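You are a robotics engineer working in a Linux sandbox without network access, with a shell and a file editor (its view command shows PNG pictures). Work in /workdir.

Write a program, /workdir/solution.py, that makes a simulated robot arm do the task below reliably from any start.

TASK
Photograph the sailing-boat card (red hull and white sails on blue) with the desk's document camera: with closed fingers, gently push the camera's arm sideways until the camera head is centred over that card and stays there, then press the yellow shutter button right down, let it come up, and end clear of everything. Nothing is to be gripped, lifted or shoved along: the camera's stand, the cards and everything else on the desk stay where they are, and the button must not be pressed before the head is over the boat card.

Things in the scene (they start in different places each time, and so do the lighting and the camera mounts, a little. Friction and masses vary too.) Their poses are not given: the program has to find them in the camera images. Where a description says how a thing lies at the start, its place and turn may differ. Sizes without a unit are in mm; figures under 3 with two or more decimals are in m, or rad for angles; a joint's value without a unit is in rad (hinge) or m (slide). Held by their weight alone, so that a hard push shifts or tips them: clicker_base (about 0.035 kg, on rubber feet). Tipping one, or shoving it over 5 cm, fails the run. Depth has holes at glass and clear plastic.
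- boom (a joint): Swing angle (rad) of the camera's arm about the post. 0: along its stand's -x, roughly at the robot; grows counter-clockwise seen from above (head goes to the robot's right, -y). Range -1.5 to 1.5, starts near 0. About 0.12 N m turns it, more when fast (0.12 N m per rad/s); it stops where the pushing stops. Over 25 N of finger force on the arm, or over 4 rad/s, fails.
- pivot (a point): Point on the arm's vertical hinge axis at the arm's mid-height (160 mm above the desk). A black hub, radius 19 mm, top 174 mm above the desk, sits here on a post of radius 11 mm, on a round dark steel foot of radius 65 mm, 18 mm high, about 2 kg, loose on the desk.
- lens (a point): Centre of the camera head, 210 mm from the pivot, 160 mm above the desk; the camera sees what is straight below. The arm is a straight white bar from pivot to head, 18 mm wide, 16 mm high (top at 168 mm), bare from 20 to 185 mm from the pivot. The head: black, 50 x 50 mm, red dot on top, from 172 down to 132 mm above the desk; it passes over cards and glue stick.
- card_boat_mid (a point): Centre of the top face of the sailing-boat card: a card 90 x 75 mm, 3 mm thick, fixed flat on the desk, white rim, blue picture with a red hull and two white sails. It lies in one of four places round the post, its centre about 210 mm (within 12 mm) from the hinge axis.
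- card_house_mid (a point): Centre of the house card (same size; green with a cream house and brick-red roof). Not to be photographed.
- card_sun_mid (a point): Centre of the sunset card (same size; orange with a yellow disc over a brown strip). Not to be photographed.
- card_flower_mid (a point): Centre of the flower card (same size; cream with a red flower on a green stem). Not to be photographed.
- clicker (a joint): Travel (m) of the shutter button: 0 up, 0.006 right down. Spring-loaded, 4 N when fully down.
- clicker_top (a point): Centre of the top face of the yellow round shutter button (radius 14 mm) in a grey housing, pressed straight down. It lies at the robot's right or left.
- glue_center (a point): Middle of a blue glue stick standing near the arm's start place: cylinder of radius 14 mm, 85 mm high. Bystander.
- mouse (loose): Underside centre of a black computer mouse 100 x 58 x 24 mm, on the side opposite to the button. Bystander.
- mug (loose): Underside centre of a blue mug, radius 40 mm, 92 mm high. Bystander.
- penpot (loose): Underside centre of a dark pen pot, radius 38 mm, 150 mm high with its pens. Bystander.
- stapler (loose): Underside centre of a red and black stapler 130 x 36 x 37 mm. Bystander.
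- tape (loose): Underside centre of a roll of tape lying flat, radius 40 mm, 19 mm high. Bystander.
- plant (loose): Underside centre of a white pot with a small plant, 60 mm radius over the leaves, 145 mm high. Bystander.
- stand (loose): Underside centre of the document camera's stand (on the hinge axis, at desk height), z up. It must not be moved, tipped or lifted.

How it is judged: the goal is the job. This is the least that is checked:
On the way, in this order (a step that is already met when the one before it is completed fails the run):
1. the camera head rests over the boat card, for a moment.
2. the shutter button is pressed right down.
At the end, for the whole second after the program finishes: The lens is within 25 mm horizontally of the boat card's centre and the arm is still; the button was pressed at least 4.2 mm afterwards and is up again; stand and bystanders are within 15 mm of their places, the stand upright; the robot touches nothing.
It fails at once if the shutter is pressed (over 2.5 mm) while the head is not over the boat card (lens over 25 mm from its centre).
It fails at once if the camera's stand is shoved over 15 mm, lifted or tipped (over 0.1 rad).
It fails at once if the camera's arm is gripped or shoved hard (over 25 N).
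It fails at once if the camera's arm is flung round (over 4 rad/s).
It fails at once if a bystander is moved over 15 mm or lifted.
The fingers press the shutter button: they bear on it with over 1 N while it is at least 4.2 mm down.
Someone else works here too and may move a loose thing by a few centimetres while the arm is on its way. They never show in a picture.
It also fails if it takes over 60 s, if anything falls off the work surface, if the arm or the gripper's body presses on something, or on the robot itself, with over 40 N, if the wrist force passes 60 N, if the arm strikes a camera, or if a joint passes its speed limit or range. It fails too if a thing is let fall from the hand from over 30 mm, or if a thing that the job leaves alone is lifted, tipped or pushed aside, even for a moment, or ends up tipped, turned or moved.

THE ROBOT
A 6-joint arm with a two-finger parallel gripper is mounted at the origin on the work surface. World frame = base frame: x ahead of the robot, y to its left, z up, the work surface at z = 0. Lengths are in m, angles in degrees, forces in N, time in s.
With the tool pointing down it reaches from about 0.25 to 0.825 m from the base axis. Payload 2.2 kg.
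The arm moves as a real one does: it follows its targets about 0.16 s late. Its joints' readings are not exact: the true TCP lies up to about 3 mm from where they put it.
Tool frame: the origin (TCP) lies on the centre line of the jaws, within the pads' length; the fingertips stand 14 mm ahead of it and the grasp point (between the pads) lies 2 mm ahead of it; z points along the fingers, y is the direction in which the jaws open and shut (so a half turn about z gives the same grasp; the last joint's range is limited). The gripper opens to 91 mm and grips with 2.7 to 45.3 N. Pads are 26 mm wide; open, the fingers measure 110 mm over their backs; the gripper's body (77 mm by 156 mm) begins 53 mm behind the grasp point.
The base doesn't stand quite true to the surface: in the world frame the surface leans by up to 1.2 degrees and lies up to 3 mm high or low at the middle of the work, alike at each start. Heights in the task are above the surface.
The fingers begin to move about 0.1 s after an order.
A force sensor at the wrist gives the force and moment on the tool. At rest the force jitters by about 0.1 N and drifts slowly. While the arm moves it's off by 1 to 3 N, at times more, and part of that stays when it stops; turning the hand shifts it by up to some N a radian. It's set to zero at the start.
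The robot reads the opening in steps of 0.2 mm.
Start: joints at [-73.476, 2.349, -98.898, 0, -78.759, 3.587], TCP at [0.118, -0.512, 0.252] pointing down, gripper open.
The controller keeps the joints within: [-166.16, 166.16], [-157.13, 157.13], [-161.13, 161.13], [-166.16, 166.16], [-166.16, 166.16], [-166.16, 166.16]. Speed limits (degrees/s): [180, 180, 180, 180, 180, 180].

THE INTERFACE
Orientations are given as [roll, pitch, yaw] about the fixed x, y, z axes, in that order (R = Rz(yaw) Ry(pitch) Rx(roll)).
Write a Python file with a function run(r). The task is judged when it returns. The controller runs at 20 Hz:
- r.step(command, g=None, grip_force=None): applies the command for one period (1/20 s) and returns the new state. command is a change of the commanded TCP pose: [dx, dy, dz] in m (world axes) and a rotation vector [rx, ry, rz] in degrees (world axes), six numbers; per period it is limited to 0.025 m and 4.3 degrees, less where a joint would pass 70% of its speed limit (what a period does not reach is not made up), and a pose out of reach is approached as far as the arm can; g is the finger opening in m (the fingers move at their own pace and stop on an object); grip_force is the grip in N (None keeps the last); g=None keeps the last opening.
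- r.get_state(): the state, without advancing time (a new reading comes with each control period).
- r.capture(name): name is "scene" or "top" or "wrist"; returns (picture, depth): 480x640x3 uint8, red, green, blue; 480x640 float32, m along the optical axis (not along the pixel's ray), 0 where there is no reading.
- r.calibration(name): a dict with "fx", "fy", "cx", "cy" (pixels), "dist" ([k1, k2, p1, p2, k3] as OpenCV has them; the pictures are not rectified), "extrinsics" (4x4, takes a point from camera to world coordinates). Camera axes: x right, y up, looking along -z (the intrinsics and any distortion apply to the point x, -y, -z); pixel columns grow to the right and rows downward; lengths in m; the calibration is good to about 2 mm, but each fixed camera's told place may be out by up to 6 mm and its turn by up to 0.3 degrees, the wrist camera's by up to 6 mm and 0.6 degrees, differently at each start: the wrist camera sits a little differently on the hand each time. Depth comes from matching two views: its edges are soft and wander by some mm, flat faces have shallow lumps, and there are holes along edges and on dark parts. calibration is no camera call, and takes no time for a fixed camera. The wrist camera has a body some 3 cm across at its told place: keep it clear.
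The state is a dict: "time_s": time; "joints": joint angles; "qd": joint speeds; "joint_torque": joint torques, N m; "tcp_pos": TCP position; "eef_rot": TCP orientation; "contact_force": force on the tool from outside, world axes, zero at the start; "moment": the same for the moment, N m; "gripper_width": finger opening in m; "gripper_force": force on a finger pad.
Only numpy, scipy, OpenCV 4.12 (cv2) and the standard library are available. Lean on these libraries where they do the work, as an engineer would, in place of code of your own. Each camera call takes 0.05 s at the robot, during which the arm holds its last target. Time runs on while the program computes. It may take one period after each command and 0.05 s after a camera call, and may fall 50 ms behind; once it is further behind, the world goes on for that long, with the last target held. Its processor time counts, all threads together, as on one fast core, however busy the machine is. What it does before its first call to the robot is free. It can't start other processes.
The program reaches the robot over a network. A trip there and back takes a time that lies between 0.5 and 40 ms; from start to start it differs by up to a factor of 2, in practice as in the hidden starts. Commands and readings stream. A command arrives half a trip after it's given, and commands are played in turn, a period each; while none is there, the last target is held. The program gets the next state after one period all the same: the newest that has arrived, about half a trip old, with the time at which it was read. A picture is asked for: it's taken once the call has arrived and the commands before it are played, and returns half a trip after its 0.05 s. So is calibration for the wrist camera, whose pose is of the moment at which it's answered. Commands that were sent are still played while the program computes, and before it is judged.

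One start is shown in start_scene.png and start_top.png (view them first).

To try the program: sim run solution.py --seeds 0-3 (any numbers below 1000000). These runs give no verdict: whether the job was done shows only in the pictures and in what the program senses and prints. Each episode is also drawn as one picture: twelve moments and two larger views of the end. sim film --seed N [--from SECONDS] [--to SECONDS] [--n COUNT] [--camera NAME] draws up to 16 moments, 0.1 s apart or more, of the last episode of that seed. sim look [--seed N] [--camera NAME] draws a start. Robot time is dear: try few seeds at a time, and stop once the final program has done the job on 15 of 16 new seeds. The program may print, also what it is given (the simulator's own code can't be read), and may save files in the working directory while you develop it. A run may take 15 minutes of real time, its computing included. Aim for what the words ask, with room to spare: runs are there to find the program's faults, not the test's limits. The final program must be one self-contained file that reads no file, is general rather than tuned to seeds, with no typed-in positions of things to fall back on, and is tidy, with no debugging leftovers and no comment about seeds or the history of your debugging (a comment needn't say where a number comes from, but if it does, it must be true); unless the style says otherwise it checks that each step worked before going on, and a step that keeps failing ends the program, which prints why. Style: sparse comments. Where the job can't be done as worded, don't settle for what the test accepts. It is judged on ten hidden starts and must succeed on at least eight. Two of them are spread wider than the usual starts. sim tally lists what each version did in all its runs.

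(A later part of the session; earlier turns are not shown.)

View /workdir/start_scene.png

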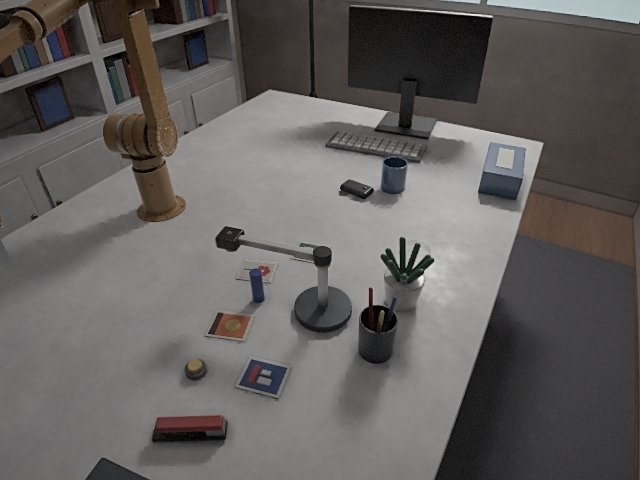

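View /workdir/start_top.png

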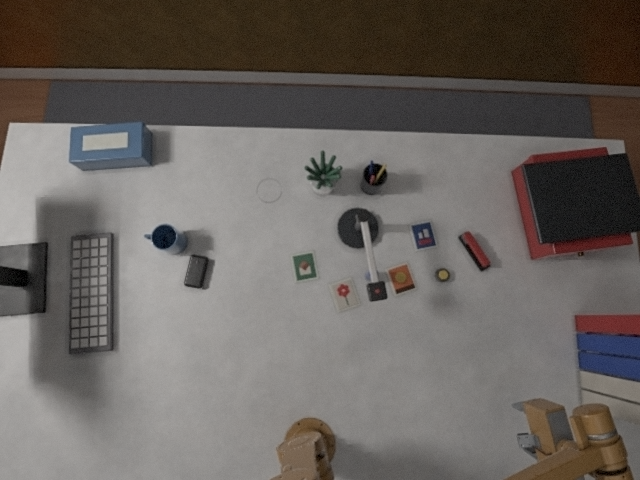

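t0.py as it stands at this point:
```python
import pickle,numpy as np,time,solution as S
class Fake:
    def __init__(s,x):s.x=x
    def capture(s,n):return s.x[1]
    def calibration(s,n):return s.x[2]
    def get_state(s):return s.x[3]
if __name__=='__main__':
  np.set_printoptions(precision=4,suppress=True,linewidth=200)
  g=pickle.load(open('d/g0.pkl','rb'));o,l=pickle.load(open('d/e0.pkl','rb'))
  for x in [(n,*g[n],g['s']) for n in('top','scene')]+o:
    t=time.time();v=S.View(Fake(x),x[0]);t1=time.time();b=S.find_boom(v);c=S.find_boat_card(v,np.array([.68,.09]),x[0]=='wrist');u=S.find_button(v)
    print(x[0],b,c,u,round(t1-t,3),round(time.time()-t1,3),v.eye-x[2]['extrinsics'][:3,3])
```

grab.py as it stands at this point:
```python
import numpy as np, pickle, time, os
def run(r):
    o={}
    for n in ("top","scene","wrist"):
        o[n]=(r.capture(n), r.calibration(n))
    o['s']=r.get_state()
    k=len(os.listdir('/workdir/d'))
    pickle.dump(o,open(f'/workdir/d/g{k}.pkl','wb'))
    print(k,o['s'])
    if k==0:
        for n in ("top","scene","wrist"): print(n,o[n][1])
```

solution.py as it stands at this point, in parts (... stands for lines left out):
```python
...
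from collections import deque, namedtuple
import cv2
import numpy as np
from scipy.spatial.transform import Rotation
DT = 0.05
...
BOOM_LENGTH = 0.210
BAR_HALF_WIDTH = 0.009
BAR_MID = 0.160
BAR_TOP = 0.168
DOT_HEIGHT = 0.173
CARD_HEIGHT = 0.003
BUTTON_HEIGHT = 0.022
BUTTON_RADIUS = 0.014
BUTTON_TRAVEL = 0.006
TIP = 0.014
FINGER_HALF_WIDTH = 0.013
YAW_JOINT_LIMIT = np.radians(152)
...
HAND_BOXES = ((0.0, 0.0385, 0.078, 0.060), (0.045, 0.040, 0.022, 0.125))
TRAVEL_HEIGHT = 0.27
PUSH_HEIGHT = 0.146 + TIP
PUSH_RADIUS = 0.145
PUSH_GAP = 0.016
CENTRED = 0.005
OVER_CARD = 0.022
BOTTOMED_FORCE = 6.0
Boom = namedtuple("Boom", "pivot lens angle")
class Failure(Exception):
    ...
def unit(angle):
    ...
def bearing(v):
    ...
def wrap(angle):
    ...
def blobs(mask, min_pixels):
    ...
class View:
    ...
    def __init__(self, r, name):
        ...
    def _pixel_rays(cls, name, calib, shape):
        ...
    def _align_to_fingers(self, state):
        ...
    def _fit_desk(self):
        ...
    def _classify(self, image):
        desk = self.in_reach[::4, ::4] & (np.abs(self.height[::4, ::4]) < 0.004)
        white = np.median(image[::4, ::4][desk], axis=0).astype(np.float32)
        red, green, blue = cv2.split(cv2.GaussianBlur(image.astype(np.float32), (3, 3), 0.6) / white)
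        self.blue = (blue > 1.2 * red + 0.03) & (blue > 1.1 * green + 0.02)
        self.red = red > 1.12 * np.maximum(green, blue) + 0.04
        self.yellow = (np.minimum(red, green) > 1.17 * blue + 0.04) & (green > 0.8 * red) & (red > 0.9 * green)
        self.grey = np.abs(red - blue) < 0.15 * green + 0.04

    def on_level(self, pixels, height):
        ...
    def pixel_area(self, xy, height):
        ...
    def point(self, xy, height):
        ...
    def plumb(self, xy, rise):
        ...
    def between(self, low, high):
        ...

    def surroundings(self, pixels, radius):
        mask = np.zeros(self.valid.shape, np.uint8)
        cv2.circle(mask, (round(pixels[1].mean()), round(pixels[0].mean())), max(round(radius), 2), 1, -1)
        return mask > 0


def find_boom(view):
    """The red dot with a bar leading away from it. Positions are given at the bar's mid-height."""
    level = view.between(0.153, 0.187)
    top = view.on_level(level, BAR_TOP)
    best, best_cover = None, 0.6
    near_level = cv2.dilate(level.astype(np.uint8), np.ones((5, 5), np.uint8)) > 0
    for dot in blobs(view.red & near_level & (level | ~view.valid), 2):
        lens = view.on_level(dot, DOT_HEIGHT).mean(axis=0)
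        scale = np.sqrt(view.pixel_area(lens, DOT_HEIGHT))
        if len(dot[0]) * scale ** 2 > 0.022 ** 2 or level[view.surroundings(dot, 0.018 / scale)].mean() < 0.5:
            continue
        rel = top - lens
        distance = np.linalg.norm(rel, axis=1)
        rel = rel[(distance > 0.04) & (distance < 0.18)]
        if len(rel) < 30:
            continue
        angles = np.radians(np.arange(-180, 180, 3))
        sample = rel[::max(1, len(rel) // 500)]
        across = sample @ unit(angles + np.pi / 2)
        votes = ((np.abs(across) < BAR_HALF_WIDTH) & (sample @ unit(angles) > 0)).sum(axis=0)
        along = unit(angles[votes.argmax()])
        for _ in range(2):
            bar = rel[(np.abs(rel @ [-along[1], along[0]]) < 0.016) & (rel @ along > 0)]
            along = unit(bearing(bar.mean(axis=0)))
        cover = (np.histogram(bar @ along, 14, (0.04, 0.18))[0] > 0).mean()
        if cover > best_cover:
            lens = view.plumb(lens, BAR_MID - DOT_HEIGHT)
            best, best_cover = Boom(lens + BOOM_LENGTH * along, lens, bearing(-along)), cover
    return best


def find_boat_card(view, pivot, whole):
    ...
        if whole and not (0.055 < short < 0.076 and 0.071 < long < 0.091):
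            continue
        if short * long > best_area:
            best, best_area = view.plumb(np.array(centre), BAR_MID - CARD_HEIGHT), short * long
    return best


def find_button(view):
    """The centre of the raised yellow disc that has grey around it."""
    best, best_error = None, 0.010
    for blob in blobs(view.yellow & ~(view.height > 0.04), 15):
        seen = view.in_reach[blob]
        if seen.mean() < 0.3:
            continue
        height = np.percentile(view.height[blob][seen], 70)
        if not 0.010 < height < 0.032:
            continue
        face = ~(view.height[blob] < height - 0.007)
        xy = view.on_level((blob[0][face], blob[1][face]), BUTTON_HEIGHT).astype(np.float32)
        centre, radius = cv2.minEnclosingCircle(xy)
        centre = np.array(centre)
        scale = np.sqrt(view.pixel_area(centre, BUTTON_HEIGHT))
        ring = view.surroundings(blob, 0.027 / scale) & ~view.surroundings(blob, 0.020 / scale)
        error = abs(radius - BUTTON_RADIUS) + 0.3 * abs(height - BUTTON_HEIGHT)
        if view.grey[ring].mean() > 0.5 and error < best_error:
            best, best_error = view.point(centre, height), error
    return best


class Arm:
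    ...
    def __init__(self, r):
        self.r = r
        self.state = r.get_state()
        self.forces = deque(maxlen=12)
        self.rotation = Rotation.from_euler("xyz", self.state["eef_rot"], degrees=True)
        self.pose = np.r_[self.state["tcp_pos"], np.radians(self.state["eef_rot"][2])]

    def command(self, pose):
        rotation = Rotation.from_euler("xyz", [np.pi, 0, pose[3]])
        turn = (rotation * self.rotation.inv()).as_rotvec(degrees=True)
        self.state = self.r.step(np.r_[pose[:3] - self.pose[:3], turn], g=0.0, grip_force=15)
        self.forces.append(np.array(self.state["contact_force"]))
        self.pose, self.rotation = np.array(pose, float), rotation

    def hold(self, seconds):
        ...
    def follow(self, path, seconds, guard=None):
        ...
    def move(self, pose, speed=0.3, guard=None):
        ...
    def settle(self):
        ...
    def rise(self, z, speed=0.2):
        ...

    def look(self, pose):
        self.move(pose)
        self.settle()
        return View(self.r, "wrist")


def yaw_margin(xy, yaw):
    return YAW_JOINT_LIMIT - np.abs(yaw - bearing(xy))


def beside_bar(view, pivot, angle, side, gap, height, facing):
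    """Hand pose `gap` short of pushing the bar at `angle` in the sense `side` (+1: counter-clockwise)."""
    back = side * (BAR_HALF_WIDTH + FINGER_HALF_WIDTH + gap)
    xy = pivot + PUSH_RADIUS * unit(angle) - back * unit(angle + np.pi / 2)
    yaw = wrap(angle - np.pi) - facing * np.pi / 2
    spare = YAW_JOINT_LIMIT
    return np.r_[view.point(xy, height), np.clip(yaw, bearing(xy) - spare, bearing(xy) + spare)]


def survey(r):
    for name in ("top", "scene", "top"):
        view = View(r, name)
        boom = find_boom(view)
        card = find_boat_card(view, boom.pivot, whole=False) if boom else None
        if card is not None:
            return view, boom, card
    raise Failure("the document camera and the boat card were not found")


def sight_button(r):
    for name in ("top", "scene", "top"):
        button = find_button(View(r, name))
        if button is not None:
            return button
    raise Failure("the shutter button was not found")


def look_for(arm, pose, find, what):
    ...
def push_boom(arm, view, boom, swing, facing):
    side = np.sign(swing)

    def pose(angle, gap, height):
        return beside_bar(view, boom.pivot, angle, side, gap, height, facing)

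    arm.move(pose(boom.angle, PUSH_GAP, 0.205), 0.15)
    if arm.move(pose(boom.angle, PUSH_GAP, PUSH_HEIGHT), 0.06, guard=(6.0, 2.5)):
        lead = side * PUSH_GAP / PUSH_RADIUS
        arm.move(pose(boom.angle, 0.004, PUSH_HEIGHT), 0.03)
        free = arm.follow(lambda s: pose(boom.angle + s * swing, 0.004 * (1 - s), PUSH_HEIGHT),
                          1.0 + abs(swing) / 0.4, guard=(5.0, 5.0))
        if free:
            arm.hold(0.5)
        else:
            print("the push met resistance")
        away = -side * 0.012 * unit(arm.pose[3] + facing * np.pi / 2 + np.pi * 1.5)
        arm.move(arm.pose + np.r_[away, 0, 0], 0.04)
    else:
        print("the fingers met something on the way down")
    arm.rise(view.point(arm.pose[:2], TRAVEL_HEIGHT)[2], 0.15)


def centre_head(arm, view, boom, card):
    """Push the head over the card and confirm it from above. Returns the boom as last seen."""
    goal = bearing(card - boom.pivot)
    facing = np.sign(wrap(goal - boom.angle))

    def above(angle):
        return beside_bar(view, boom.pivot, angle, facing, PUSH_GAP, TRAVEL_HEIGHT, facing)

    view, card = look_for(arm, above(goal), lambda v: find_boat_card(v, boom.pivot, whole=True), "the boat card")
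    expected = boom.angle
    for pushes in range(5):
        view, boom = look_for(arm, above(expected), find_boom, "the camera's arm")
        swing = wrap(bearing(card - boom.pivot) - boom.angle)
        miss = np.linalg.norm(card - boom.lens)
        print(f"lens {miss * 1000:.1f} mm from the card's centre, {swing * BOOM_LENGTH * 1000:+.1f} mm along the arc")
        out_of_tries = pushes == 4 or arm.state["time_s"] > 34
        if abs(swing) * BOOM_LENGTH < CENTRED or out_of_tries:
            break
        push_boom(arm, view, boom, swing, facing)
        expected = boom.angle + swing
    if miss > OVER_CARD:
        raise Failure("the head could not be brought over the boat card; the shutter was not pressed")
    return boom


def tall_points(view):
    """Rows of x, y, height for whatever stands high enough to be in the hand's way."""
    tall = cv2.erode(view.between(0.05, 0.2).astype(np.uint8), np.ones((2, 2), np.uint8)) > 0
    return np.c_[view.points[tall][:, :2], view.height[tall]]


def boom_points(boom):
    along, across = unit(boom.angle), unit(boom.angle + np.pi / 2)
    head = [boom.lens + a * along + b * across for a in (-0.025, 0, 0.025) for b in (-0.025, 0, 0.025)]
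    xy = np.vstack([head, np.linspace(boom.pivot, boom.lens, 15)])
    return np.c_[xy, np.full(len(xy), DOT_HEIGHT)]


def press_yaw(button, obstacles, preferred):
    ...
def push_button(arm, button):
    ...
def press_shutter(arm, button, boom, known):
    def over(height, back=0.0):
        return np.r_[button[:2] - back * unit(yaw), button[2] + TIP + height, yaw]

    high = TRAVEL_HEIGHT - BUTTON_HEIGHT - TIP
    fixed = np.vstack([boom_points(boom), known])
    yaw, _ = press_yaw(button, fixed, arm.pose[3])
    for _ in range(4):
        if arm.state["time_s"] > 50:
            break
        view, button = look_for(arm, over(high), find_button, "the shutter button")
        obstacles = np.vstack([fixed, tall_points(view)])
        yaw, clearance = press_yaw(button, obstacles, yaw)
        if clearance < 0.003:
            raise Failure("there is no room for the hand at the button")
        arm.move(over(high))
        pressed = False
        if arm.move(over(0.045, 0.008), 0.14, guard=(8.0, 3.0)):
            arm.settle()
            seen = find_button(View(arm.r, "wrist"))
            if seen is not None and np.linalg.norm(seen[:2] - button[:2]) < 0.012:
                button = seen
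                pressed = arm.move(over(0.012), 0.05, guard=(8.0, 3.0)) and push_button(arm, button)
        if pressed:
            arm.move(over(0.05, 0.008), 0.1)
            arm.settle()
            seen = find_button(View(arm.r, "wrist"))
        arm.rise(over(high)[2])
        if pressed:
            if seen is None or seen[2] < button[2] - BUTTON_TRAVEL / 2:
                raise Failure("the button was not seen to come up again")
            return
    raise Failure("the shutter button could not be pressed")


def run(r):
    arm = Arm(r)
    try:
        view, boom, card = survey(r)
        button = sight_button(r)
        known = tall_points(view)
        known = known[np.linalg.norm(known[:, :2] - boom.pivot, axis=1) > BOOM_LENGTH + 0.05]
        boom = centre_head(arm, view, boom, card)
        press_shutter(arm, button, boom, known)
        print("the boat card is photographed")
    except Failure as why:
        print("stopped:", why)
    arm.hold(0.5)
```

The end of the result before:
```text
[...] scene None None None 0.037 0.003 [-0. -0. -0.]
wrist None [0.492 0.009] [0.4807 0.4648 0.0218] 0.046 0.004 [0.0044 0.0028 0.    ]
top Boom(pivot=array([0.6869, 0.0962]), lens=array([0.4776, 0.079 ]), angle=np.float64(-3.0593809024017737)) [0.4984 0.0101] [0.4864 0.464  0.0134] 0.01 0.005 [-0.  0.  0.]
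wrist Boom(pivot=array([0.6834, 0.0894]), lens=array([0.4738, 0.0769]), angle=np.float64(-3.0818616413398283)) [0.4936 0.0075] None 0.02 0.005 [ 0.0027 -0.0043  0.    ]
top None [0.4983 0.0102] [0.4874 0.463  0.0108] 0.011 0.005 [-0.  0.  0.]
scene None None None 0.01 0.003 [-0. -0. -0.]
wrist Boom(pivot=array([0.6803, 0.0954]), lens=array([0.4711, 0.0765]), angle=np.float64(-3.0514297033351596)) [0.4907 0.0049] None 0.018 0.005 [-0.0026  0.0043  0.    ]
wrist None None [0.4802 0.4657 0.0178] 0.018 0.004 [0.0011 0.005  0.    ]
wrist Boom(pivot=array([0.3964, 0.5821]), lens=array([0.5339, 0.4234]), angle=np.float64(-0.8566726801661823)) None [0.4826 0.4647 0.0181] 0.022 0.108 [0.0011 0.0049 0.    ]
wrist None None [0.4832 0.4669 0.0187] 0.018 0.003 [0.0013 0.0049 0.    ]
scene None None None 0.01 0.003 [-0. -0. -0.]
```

```bash
cd /workdir; cat > t1.py <<'E'
from t0 import *
import cv2
g=pickle.load(open('d/g0.pkl','rb'));o,l=pickle.load(open('d/e0.pkl','rb'))
rows=[]
for x in [(n,*g[n],g['s']) for n in('top','scene')]+[o[2]]:
    v=S.View(Fake(x),x[0]);im=x[1][0][...,::-1].copy();m=im//2
    m[v.between(.153,.187)]=(0,160,0);m[~v.valid]=0;m[v.blue]=(255,0,0);m[v.red]=(0,0,255);m[v.yellow]=(0,255,255)
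    sl=np.s_[120:340,140:460] if x[0]!='wrist' else np.s_[90:310,140:460]
    rows.append(cv2.resize(np.hstack([im[sl],m[sl]]),None,fx=2.5,fy=2.5,interpolation=0))
cv2.imwrite('a.png',np.vstack(rows))
E
python3 t1.py
```

View /workdir/a.png

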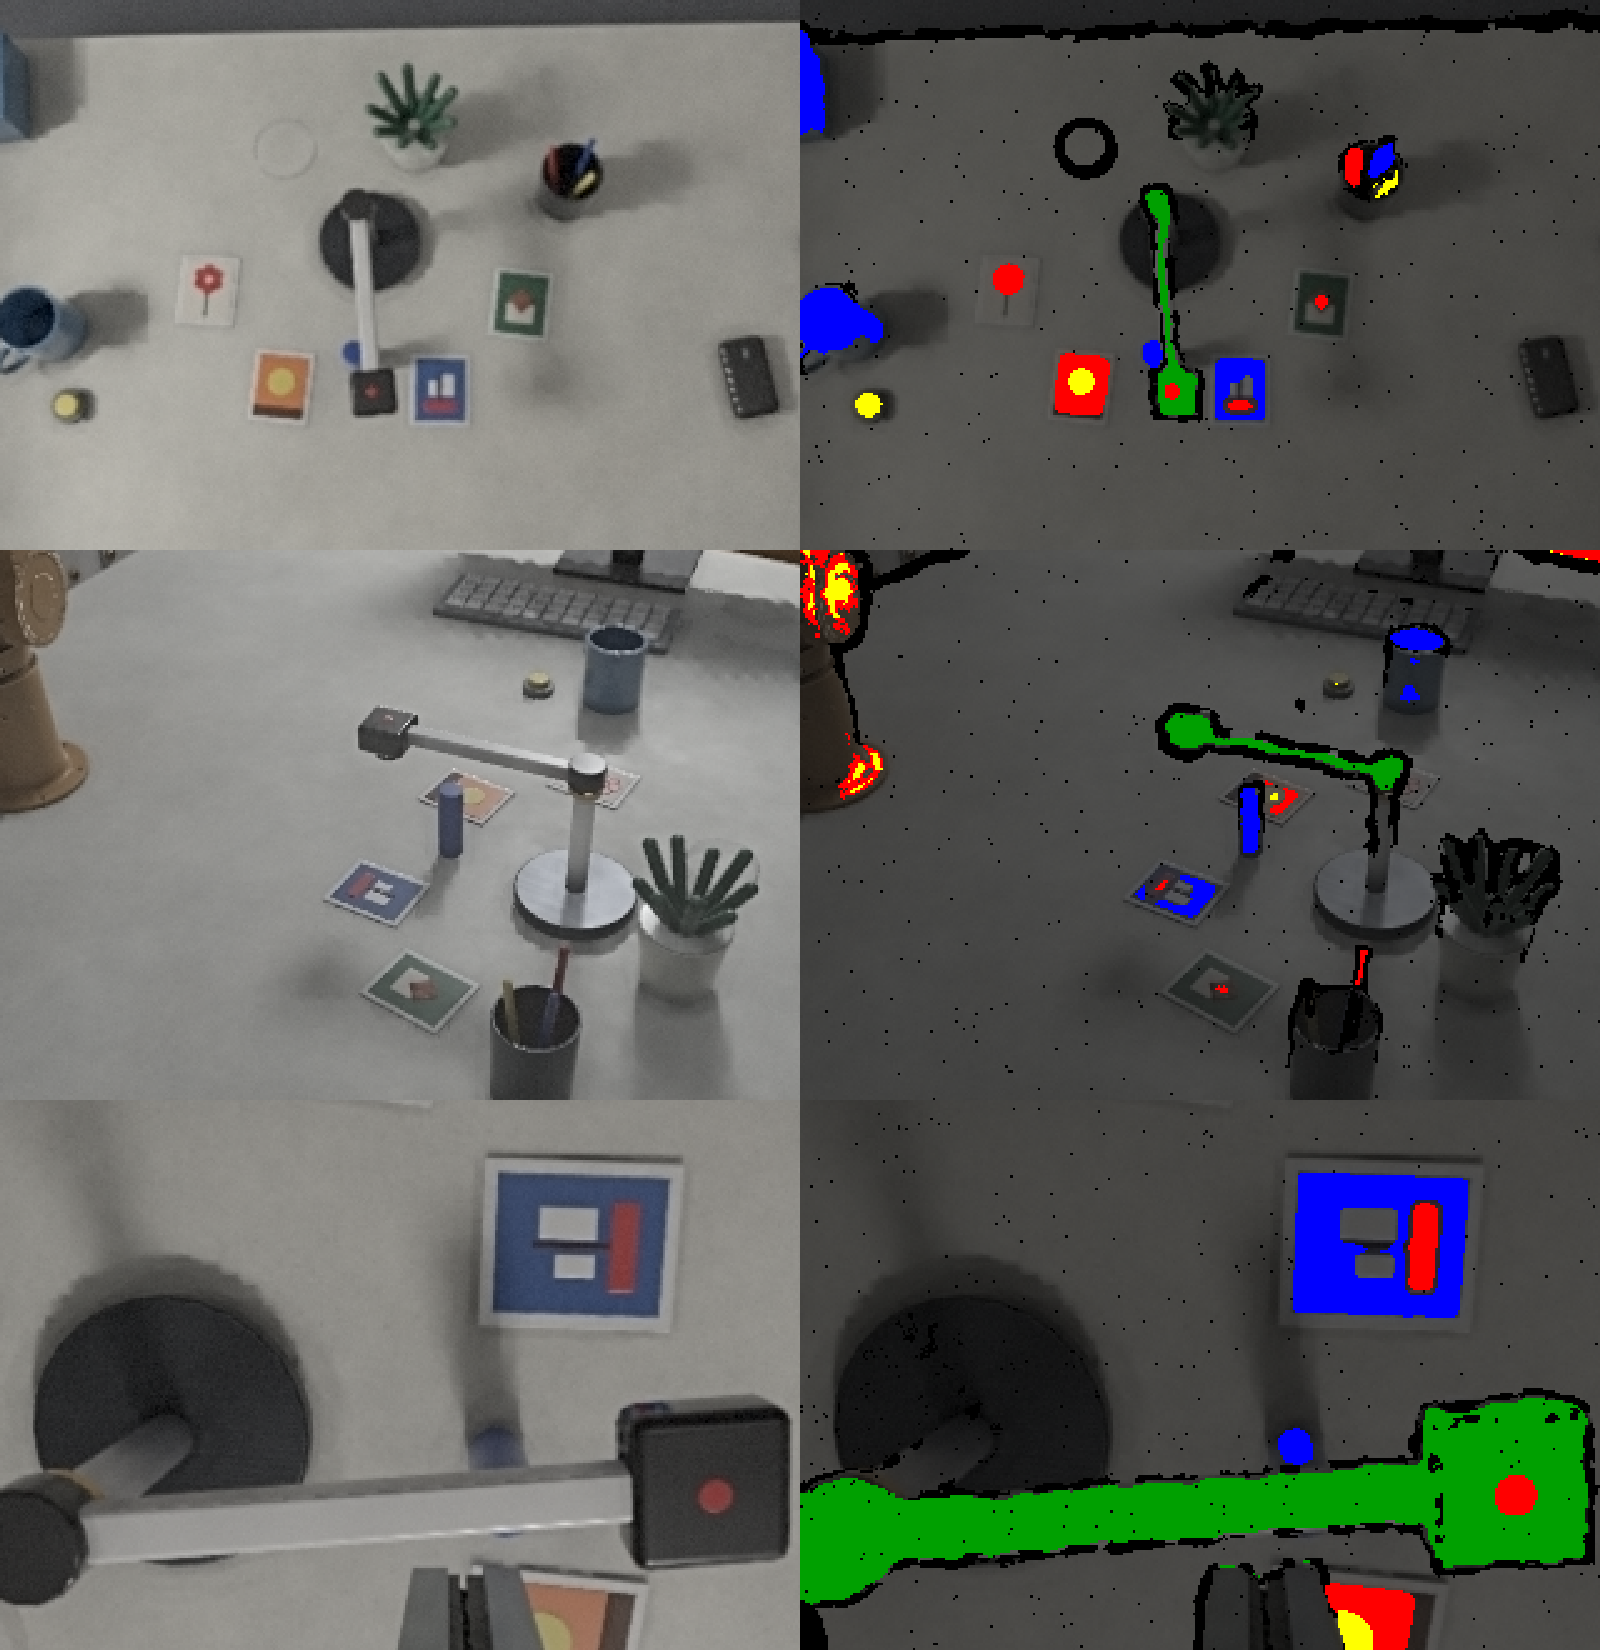

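```bash
cd /workdir; cat > ed.py <<'E'
import re
s=open('solution.py').read()
def between(a,b,new):
    global s
    i=s.index(a);j=s.index(b,i);s=s[:i]+new+s[j:]
def rep(a,b):
    global s
    assert a in s,a
    s=s.replace(a,b)
between("        self.blue = ","        self.grey",'''        self.blue = (blue > 1.08 * red + 0.07) & (blue > 1.04 * green + 0.04)
        self.red = red > 1.08 * green + 0.05
        self.yellow = (np.minimum(red, green) > 1.1 * blue + 0.06) & (green > 0.8 * red) & (red > 0.9 * green)
''')
between("def find_boom","def find_button",'''def find_head(view, top):
    """The centre of the widest plateau among the points `top`, refined by the red dot if that shows."""
    cell = 0.004
    origin = top.min(axis=0) - 0.04
    cells = ((top - origin) / cell).astype(int)
    grid = np.zeros(cells.max(axis=0) + 10, np.float32)
    grid[cells[:, 0], cells[:, 1]] = 1
    disc = cv2.getStructuringElement(cv2.MORPH_ELLIPSE, (15, 15)).astype(np.float32)
    fill = cv2.filter2D(grid, -1, disc / disc.sum(), borderType=cv2.BORDER_CONSTANT)
    if fill.max() < 0.45:
        return None
    head = origin + (np.argwhere(fill > 0.95 * fill.max()).mean(axis=0) + 0.5) * cell
    reddish = view.red & ~(np.abs(view.height - DOT_HEIGHT) > 0.015)
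    dots = [view.on_level(blob, DOT_HEIGHT) for blob in blobs(reddish, 3)]
    dots = [dot for dot in dots if np.linalg.norm(dot.mean(axis=0) - head) < 0.014]
    return max(dots, key=len).mean(axis=0) if dots else head


def find_boom(view):
    """The camera head and the bar leading away from it. Positions are at the bar's mid-height."""
    level = view.between(0.154, 0.187) & (np.abs(view.points[..., 1]) < 0.5)
    top, heights = view.on_level(level, BAR_TOP), view.height[level]
    lens = find_head(view, top) if len(top) > 100 else None
    if lens is None:
        return None
    rel = top - lens
    distance = np.linalg.norm(rel, axis=1)
    span = (distance > 0.045) & (distance < 0.225)
    if span.sum() < 30:
        return None
    span &= heights > np.median(heights[span]) - 0.005
    rel = rel[span]
    angles = np.radians(np.arange(-180, 180, 3))
    sample = rel[::max(1, len(rel) // 500)]
    votes = (np.abs(sample @ unit(angles + np.pi / 2)) < BAR_HALF_WIDTH) & (sample @ unit(angles) > 0)
    angle = angles[votes.sum(axis=0).argmax()]
    for _ in range(2):
        bar = rel[(np.abs(rel @ unit(angle + np.pi / 2)) < 0.024) & (rel @ unit(angle) > 0)]
        angle = bearing(bar.mean(axis=0))
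    if (np.histogram(bar @ unit(angle), 14, (0.045, 0.185))[0] > 0).mean() < 0.6:
        return None
    lens = view.plumb(lens, BAR_MID - DOT_HEIGHT)
    return Boom(lens + BOOM_LENGTH * unit(angle), lens, wrap(angle + np.pi))


def find_boat_card(view, pivot, whole):
    """The point at the bar's mid-height over the flat blue picture that has red in it."""
    flat = ~(np.abs(view.height) > (0.012 if whole else 0.04))
    picture = cv2.morphologyEx((view.blue & flat).astype(np.uint8), cv2.MORPH_CLOSE, np.ones((3, 3), np.uint8))
    best, best_score = None, 0.0008
    for blob in blobs(picture, 30):
        centre, sides, _ = cv2.minAreaRect(view.on_level(blob, CARD_HEIGHT).astype(np.float32))
        short, long = sorted(sides)
        if abs(np.linalg.norm(centre - pivot) - BOOM_LENGTH) > 0.06 or long > 0.12:
            continue
        inside = cv2.fillConvexPoly(np.zeros_like(picture), cv2.convexHull(np.c_[blob[1], blob[0]]), 1) > 0
        has_hull = view.red[inside].mean() > 0.02
        if whole and not (has_hull and 0.058 < short < 0.074 and 0.073 < long < 0.089):
            continue
        score = short * long * (4 if has_hull else 1)
        if score > best_score:
            best, best_score = view.plumb(np.array(centre), BAR_MID - CARD_HEIGHT), score
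    return best


''')
between("    def move(","    def rise",'''    def move(self, pose, speed=0.28, guard=None):
        start, change = self.pose, pose - self.pose
        wrist_turn = abs(change[3]) + abs(bearing(pose) - bearing(start))
        seconds = max(np.linalg.norm(change[:3]) / speed, abs(change[3]) / 0.9, wrist_turn / 1.2, 0.4)
        return self.follow(lambda s: start + s * change, seconds, guard)

    def adopt_measured_pose(self):
        self.rotation = Rotation.from_euler("xyz", self.state["eef_rot"], degrees=True)
        self.pose = np.r_[self.state["tcp_pos"], np.radians(self.state["eef_rot"][2])]

    def arrived(self):
        off = np.linalg.norm(self.pose[:3] - self.state["tcp_pos"])
        turned = wrap(self.pose[3] - np.radians(self.state["eef_rot"][2]))
        return off < 0.003 and abs(turned) < 0.02

    def settle(self):
        goal = self.pose
        for _ in range(3):
            for wait in (0.5, 0.3):
                self.hold(wait)
                if self.arrived():
                    return
            self.adopt_measured_pose()
            self.pose[3] = goal[3] + wrap(self.pose[3] - goal[3])
            self.move(goal, 0.1)
        raise Failure(f"the arm cannot reach {np.round(goal[:3], 3)}")

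''')
between('''        self.rotation = Rotation.from_euler("xyz", self.state''',"\n    def command","        self.adopt_measured_pose()\n")
between("def yaw_margin","def beside_bar","")
between("    spare = YAW","\n\ndef survey",'''    yaw = bearing(xy) + np.clip(yaw - bearing(xy), -YAW_JOINT_LIMIT, YAW_JOINT_LIMIT)
    return np.r_[view.point(xy, height), yaw]
''')
rep('("top", "scene", "top")','("top", "top", "scene")')
rep("        lead = side * PUSH_GAP / PUSH_RADIUS\n","")
rep("unit(arm.pose[3] + facing * np.pi / 2 + np.pi * 1.5)","unit(bearing(arm.pose[:2] - boom.pivot) + np.pi / 2)")
open('solution.py','w').write(s)
E
python3 ed.py; python3 t0.py
cat > wrap.txt <<'E'

_run=run
class _P:
    def __init__(s,r): s.r=r;s.log=[];s.shots=[]
    def step(s,*a,**k): st=s.r.step(*a,**k);s.log.append((a[0],st));return st
    def get_state(s): return s.r.get_state()
    def capture(s,n): s.c=s.r.capture(n);return s.c
    def calibration(s,n): c=s.r.calibration(n);s.shots.append((n,s.c,c,s.r.get_state()));return c
def run(r):
    import pickle,os
    p=_P(r)
    try: _run(p)
    finally:
        for n in('top','scene'): p.capture(n);p.calibration(n)
        k=len(os.listdir('/workdir/d'));print('rec',k)
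        pickle.dump((p.shots,p.log),open(f'/workdir/d/r{k}.pkl','wb'))
E
cat > t2.py <<'E'
import cv2,numpy as np,solution as S
T=[]
for i in range(4,28):
    im=cv2.imread(f'pics/look_{i}.png')[...,::-1].copy()
    v=S.View.__new__(S.View);v.in_reach=np.zeros((480,640),bool);v.in_reach[170:400,150:500]=1;v.height=np.zeros((480,640));v._classify(im)
    m=im[...,::-1]//2;m[v.blue]=(255,0,0);m[v.red]=(0,0,255);m[v.yellow]=(0,255,255);T.append(m[110:370,80:560])
cv2.imwrite('b.png',np.vstack([np.hstack(T[i:i+4]) for i in range(0,24,4)]))
E
python3 t2.py
```

View /workdir/b.png

```text
top Boom(pivot=array([0.6873, 0.0933]), lens=array([0.4777, 0.0793]), angle=np.float64(-3.0749697567463663)) [0.4968 0.0102] [0.4873 0.4645 0.0148] 0.057 0.011 [-0.  0.  0.]
scene Boom(pivot=array([0.6836, 0.0948]), lens=array([0.4747, 0.0736]), angle=np.float64(-3.0402764566597273)) [0.4875 0.0132] None 0.046 0.008 [-0. -0. -0.]
wrist Boom(pivot=array([0.4653, 0.0812]), lens=array([0.6749, 0.0952]), angle=np.float64(0.06668937701858368)) [0.4919 0.0086] [0.4807 0.4648 0.0217] 0.05 0.008 [0.0044 0.0028 0.    ]
top None [0.4969 0.0102] [0.4869 0.464  0.0125] 0.011 0.009 [-0.  0.  0.]
wrist Boom(pivot=array([0.6832, 0.0915]), lens=array([0.4737, 0.077 ]), angle=np.float64(-3.072521516412027)) [0.4936 0.0075] None 0.019 0.007 [ 0.0027 -0.0043  0.    ]
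top None [0.4967 0.0102] [0.4847 0.4629 0.0105] 0.012 0.007 [-0.  0.  0.]
scene Boom(pivot=array([0.686 , 0.0927]), lens=array([0.477 , 0.0727]), angle=np.float64(-3.046479046712596)) [0.4881 0.0129] None 0.011 0.008 [-0. -0. -0.]
wrist Boom(pivot=array([0.6803, 0.0946]), lens=array([0.4711, 0.0765]), angle=np.float64(-3.0554629218917775)) [0.4906 0.0043] None 0.022 0.008 [-0.0026  0.0043  0.    ]
wrist None None [0.4803 0.4657 0.0178] 0.02 0.004 [0.0011 0.005  0.    ]
wrist None None [0.4824 0.4647 0.018 ] 0.022 0.015 [0.0011 0.0049 0.    ]
wrist None None [0.4833 0.4668 0.0187] 0.019 0.005 [0.0013 0.0049 0.    ]
scene Boom(pivot=array([0.6863, 0.0928]), lens=array([0.4773, 0.073 ]), angle=np.float64(-3.0469228357045512)) [0.488  0.0129] None 0.011 0.008 [-0. -0. -0.]
```

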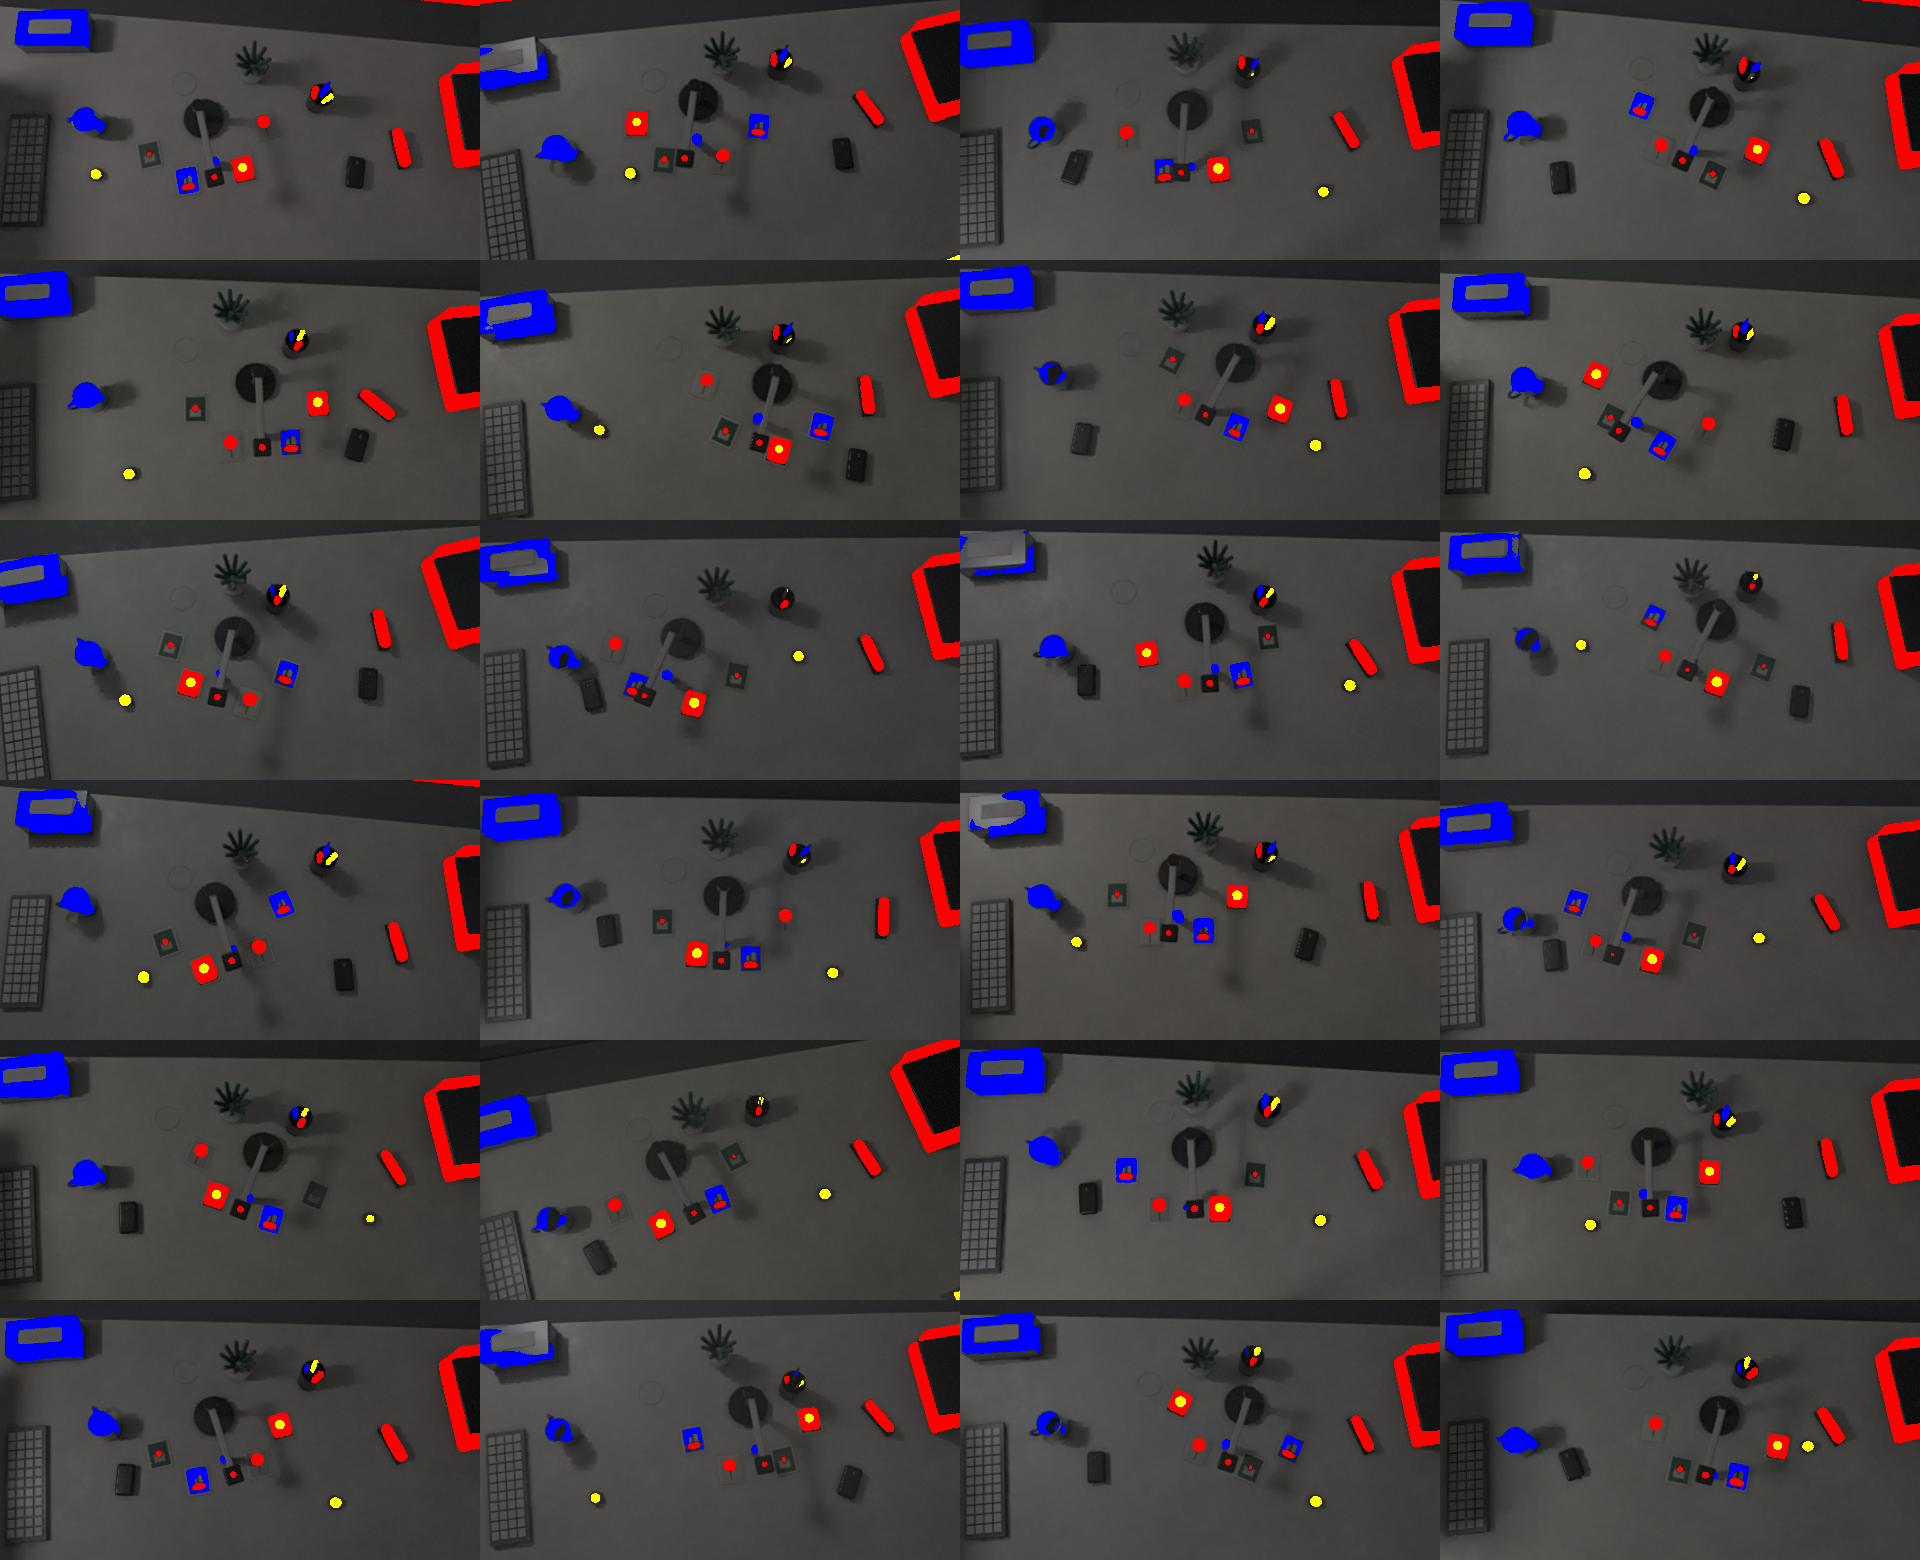

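```bash
cd /workdir; python3 - <<'E'
s=open('solution.py').read()
s=s.replace('''    view, card = look_for(arm, above(goal)''','''    def same_stand(view):
        seen = find_boom(view)
        return seen if seen and np.linalg.norm(seen.pivot - boom.pivot) < 0.08 else None

    view, card = look_for(arm, above(goal)''')
s=s.replace("above(expected), find_boom,","above(expected), same_stand,")
s=s.replace("0.010 < height < 0.032","0.007 < height < 0.032")
open('solution.py','w').write(s)
E
cat solution.py wrap.txt > dev.py; sim run dev.py --seeds 16
```

```text
seed 16: ran (17.82 s, 0.12 s of it while the program computed)
  peaks (forces smoothed over 0.04 s; joint_speed as a share of its limit): {'wrist_N': 1.79, 'joint_speed': 0.53}
  printed:
    lens 248.5 mm from the card's centre, +262.8 mm along the arc
    lens 4.3 mm from the card's centre, +0.4 mm along the arc
    stopped: there is no room for the hand at the button
    rec 2
seed 16 drawn, picture: /workdir/pics/film_3_16.png
1 run
```

```bash
cd /workdir; cat > show.py <<'E'
from t0 import *
import cv2,sys
o,l=pickle.load(open(f'd/r{sys.argv[1]}.pkl','rb'))
ims=[]
for x in o[1:]:
    v=S.View(Fake(x),x[0]);m=x[1][0][...,::-1].copy()
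    if len(sys.argv)>2: t=v.between(.05,.2);m[t]=m[t]//2+(0,100,0)
    cv2.putText(m,'%.1f'%x[3]['time_s'],(5,470),0,.8,(0,255,255),2);ims.append(m)
while len(ims)%3: ims.append(m*0)
cv2.imwrite('a.png',np.vstack([np.hstack(ims[i:i+3]) for i in range(0,len(ims),3)]))
E
python3 show.py 2 1
```

View /workdir/a.png

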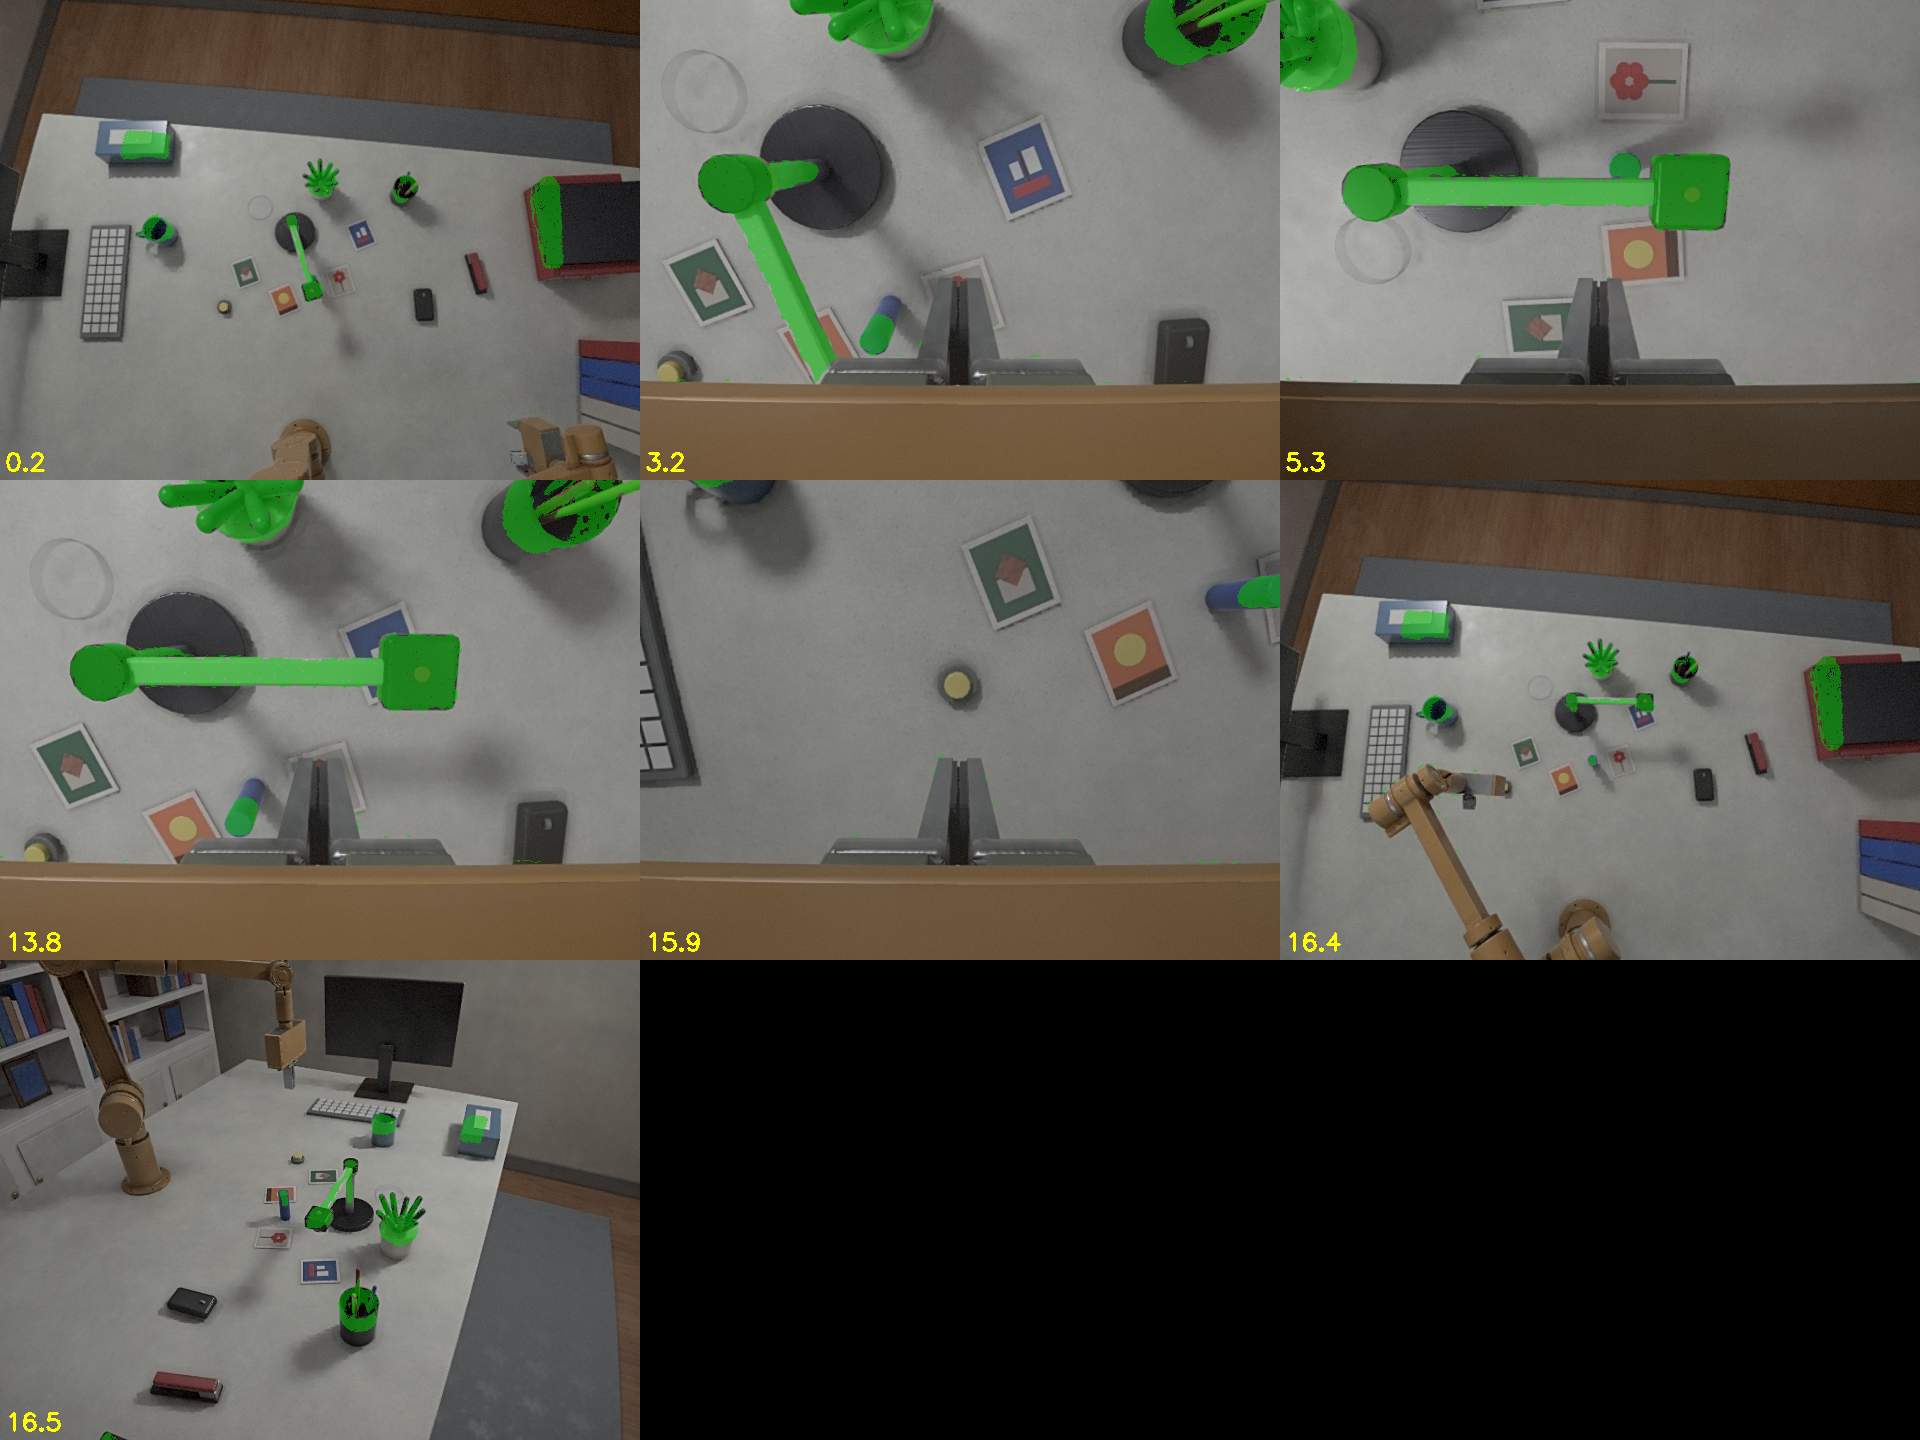

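```bash
cd /workdir; python3 - <<'E'
s=open('solution.py').read()
def between(a,b,new):
    global s
    i=s.index(a);j=s.index(b,i);s=s[:i]+new+s[j:]
def rep(a,b):
    global s
    assert a in s,a
    s=s.replace(a,b)
between("    tall = cv2.erode","\n\ndef boom_points",'''    robot = cv2.dilate((view.height > 0.21).astype(np.uint8), np.ones((21, 21), np.uint8)) > 0
    tall = cv2.erode(view.between(0.05, 0.2).astype(np.uint8), np.ones((2, 2), np.uint8)) > 0
    tall &= ~robot
    return np.c_[view.points[tall][:, :2], view.height[tall]]


def without_boom(points, boom):
    rel = points[:, :2] - boom.pivot
    nearest = np.clip(rel @ unit(boom.angle), 0, BOOM_LENGTH)[:, None] * unit(boom.angle)
    return points[np.linalg.norm(rel - nearest, axis=1) > 0.07]
''')
between("        known = tall_points","        boom = centre",'''        known = without_boom(tall_points(view), boom)
''')
rep("np.vstack([boom_points(boom), known])",'np.vstack([known, boom_points(boom), tall_points(View(arm.r, "top"))])')
rep('''        if clearance < 0.003:''','''        if clearance < 0.002:''')
open('solution.py','w').write(s)
E
cat >> wrap.txt <<'E'
_py=press_yaw
def press_yaw(b,o,p):
    y,c=_py(b,o,p);print('yaw',round(np.degrees(y)),'clear',round(c*1000),'btn',np.round(b,4));return y,c
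E
cat solution.py wrap.txt > dev.py; sim run dev.py --seeds 9
```

```text
seed 9: ran (26.97 s, 0.07 s of it while the program computed)
  peaks (forces smoothed over 0.04 s; joint_speed as a share of its limit): {'wrist_N': 9.28, 'joint_speed': 0.55}
  printed:
    lens 222.9 mm from the card's centre, +237.4 mm along the arc
    lens 2.6 mm from the card's centre, -1.5 mm along the arc
    yaw -108 clear 40 btn [0.505  0.3843 0.0092]
    yaw -108 clear 40 btn [0.4978 0.3793 0.0183]
    pressed 5.8 mm past first touch with 8.4 N
    the boat card is photographed
    rec 3
seed 9 drawn, picture: /workdir/pics/film_4_9.png
1 run
```

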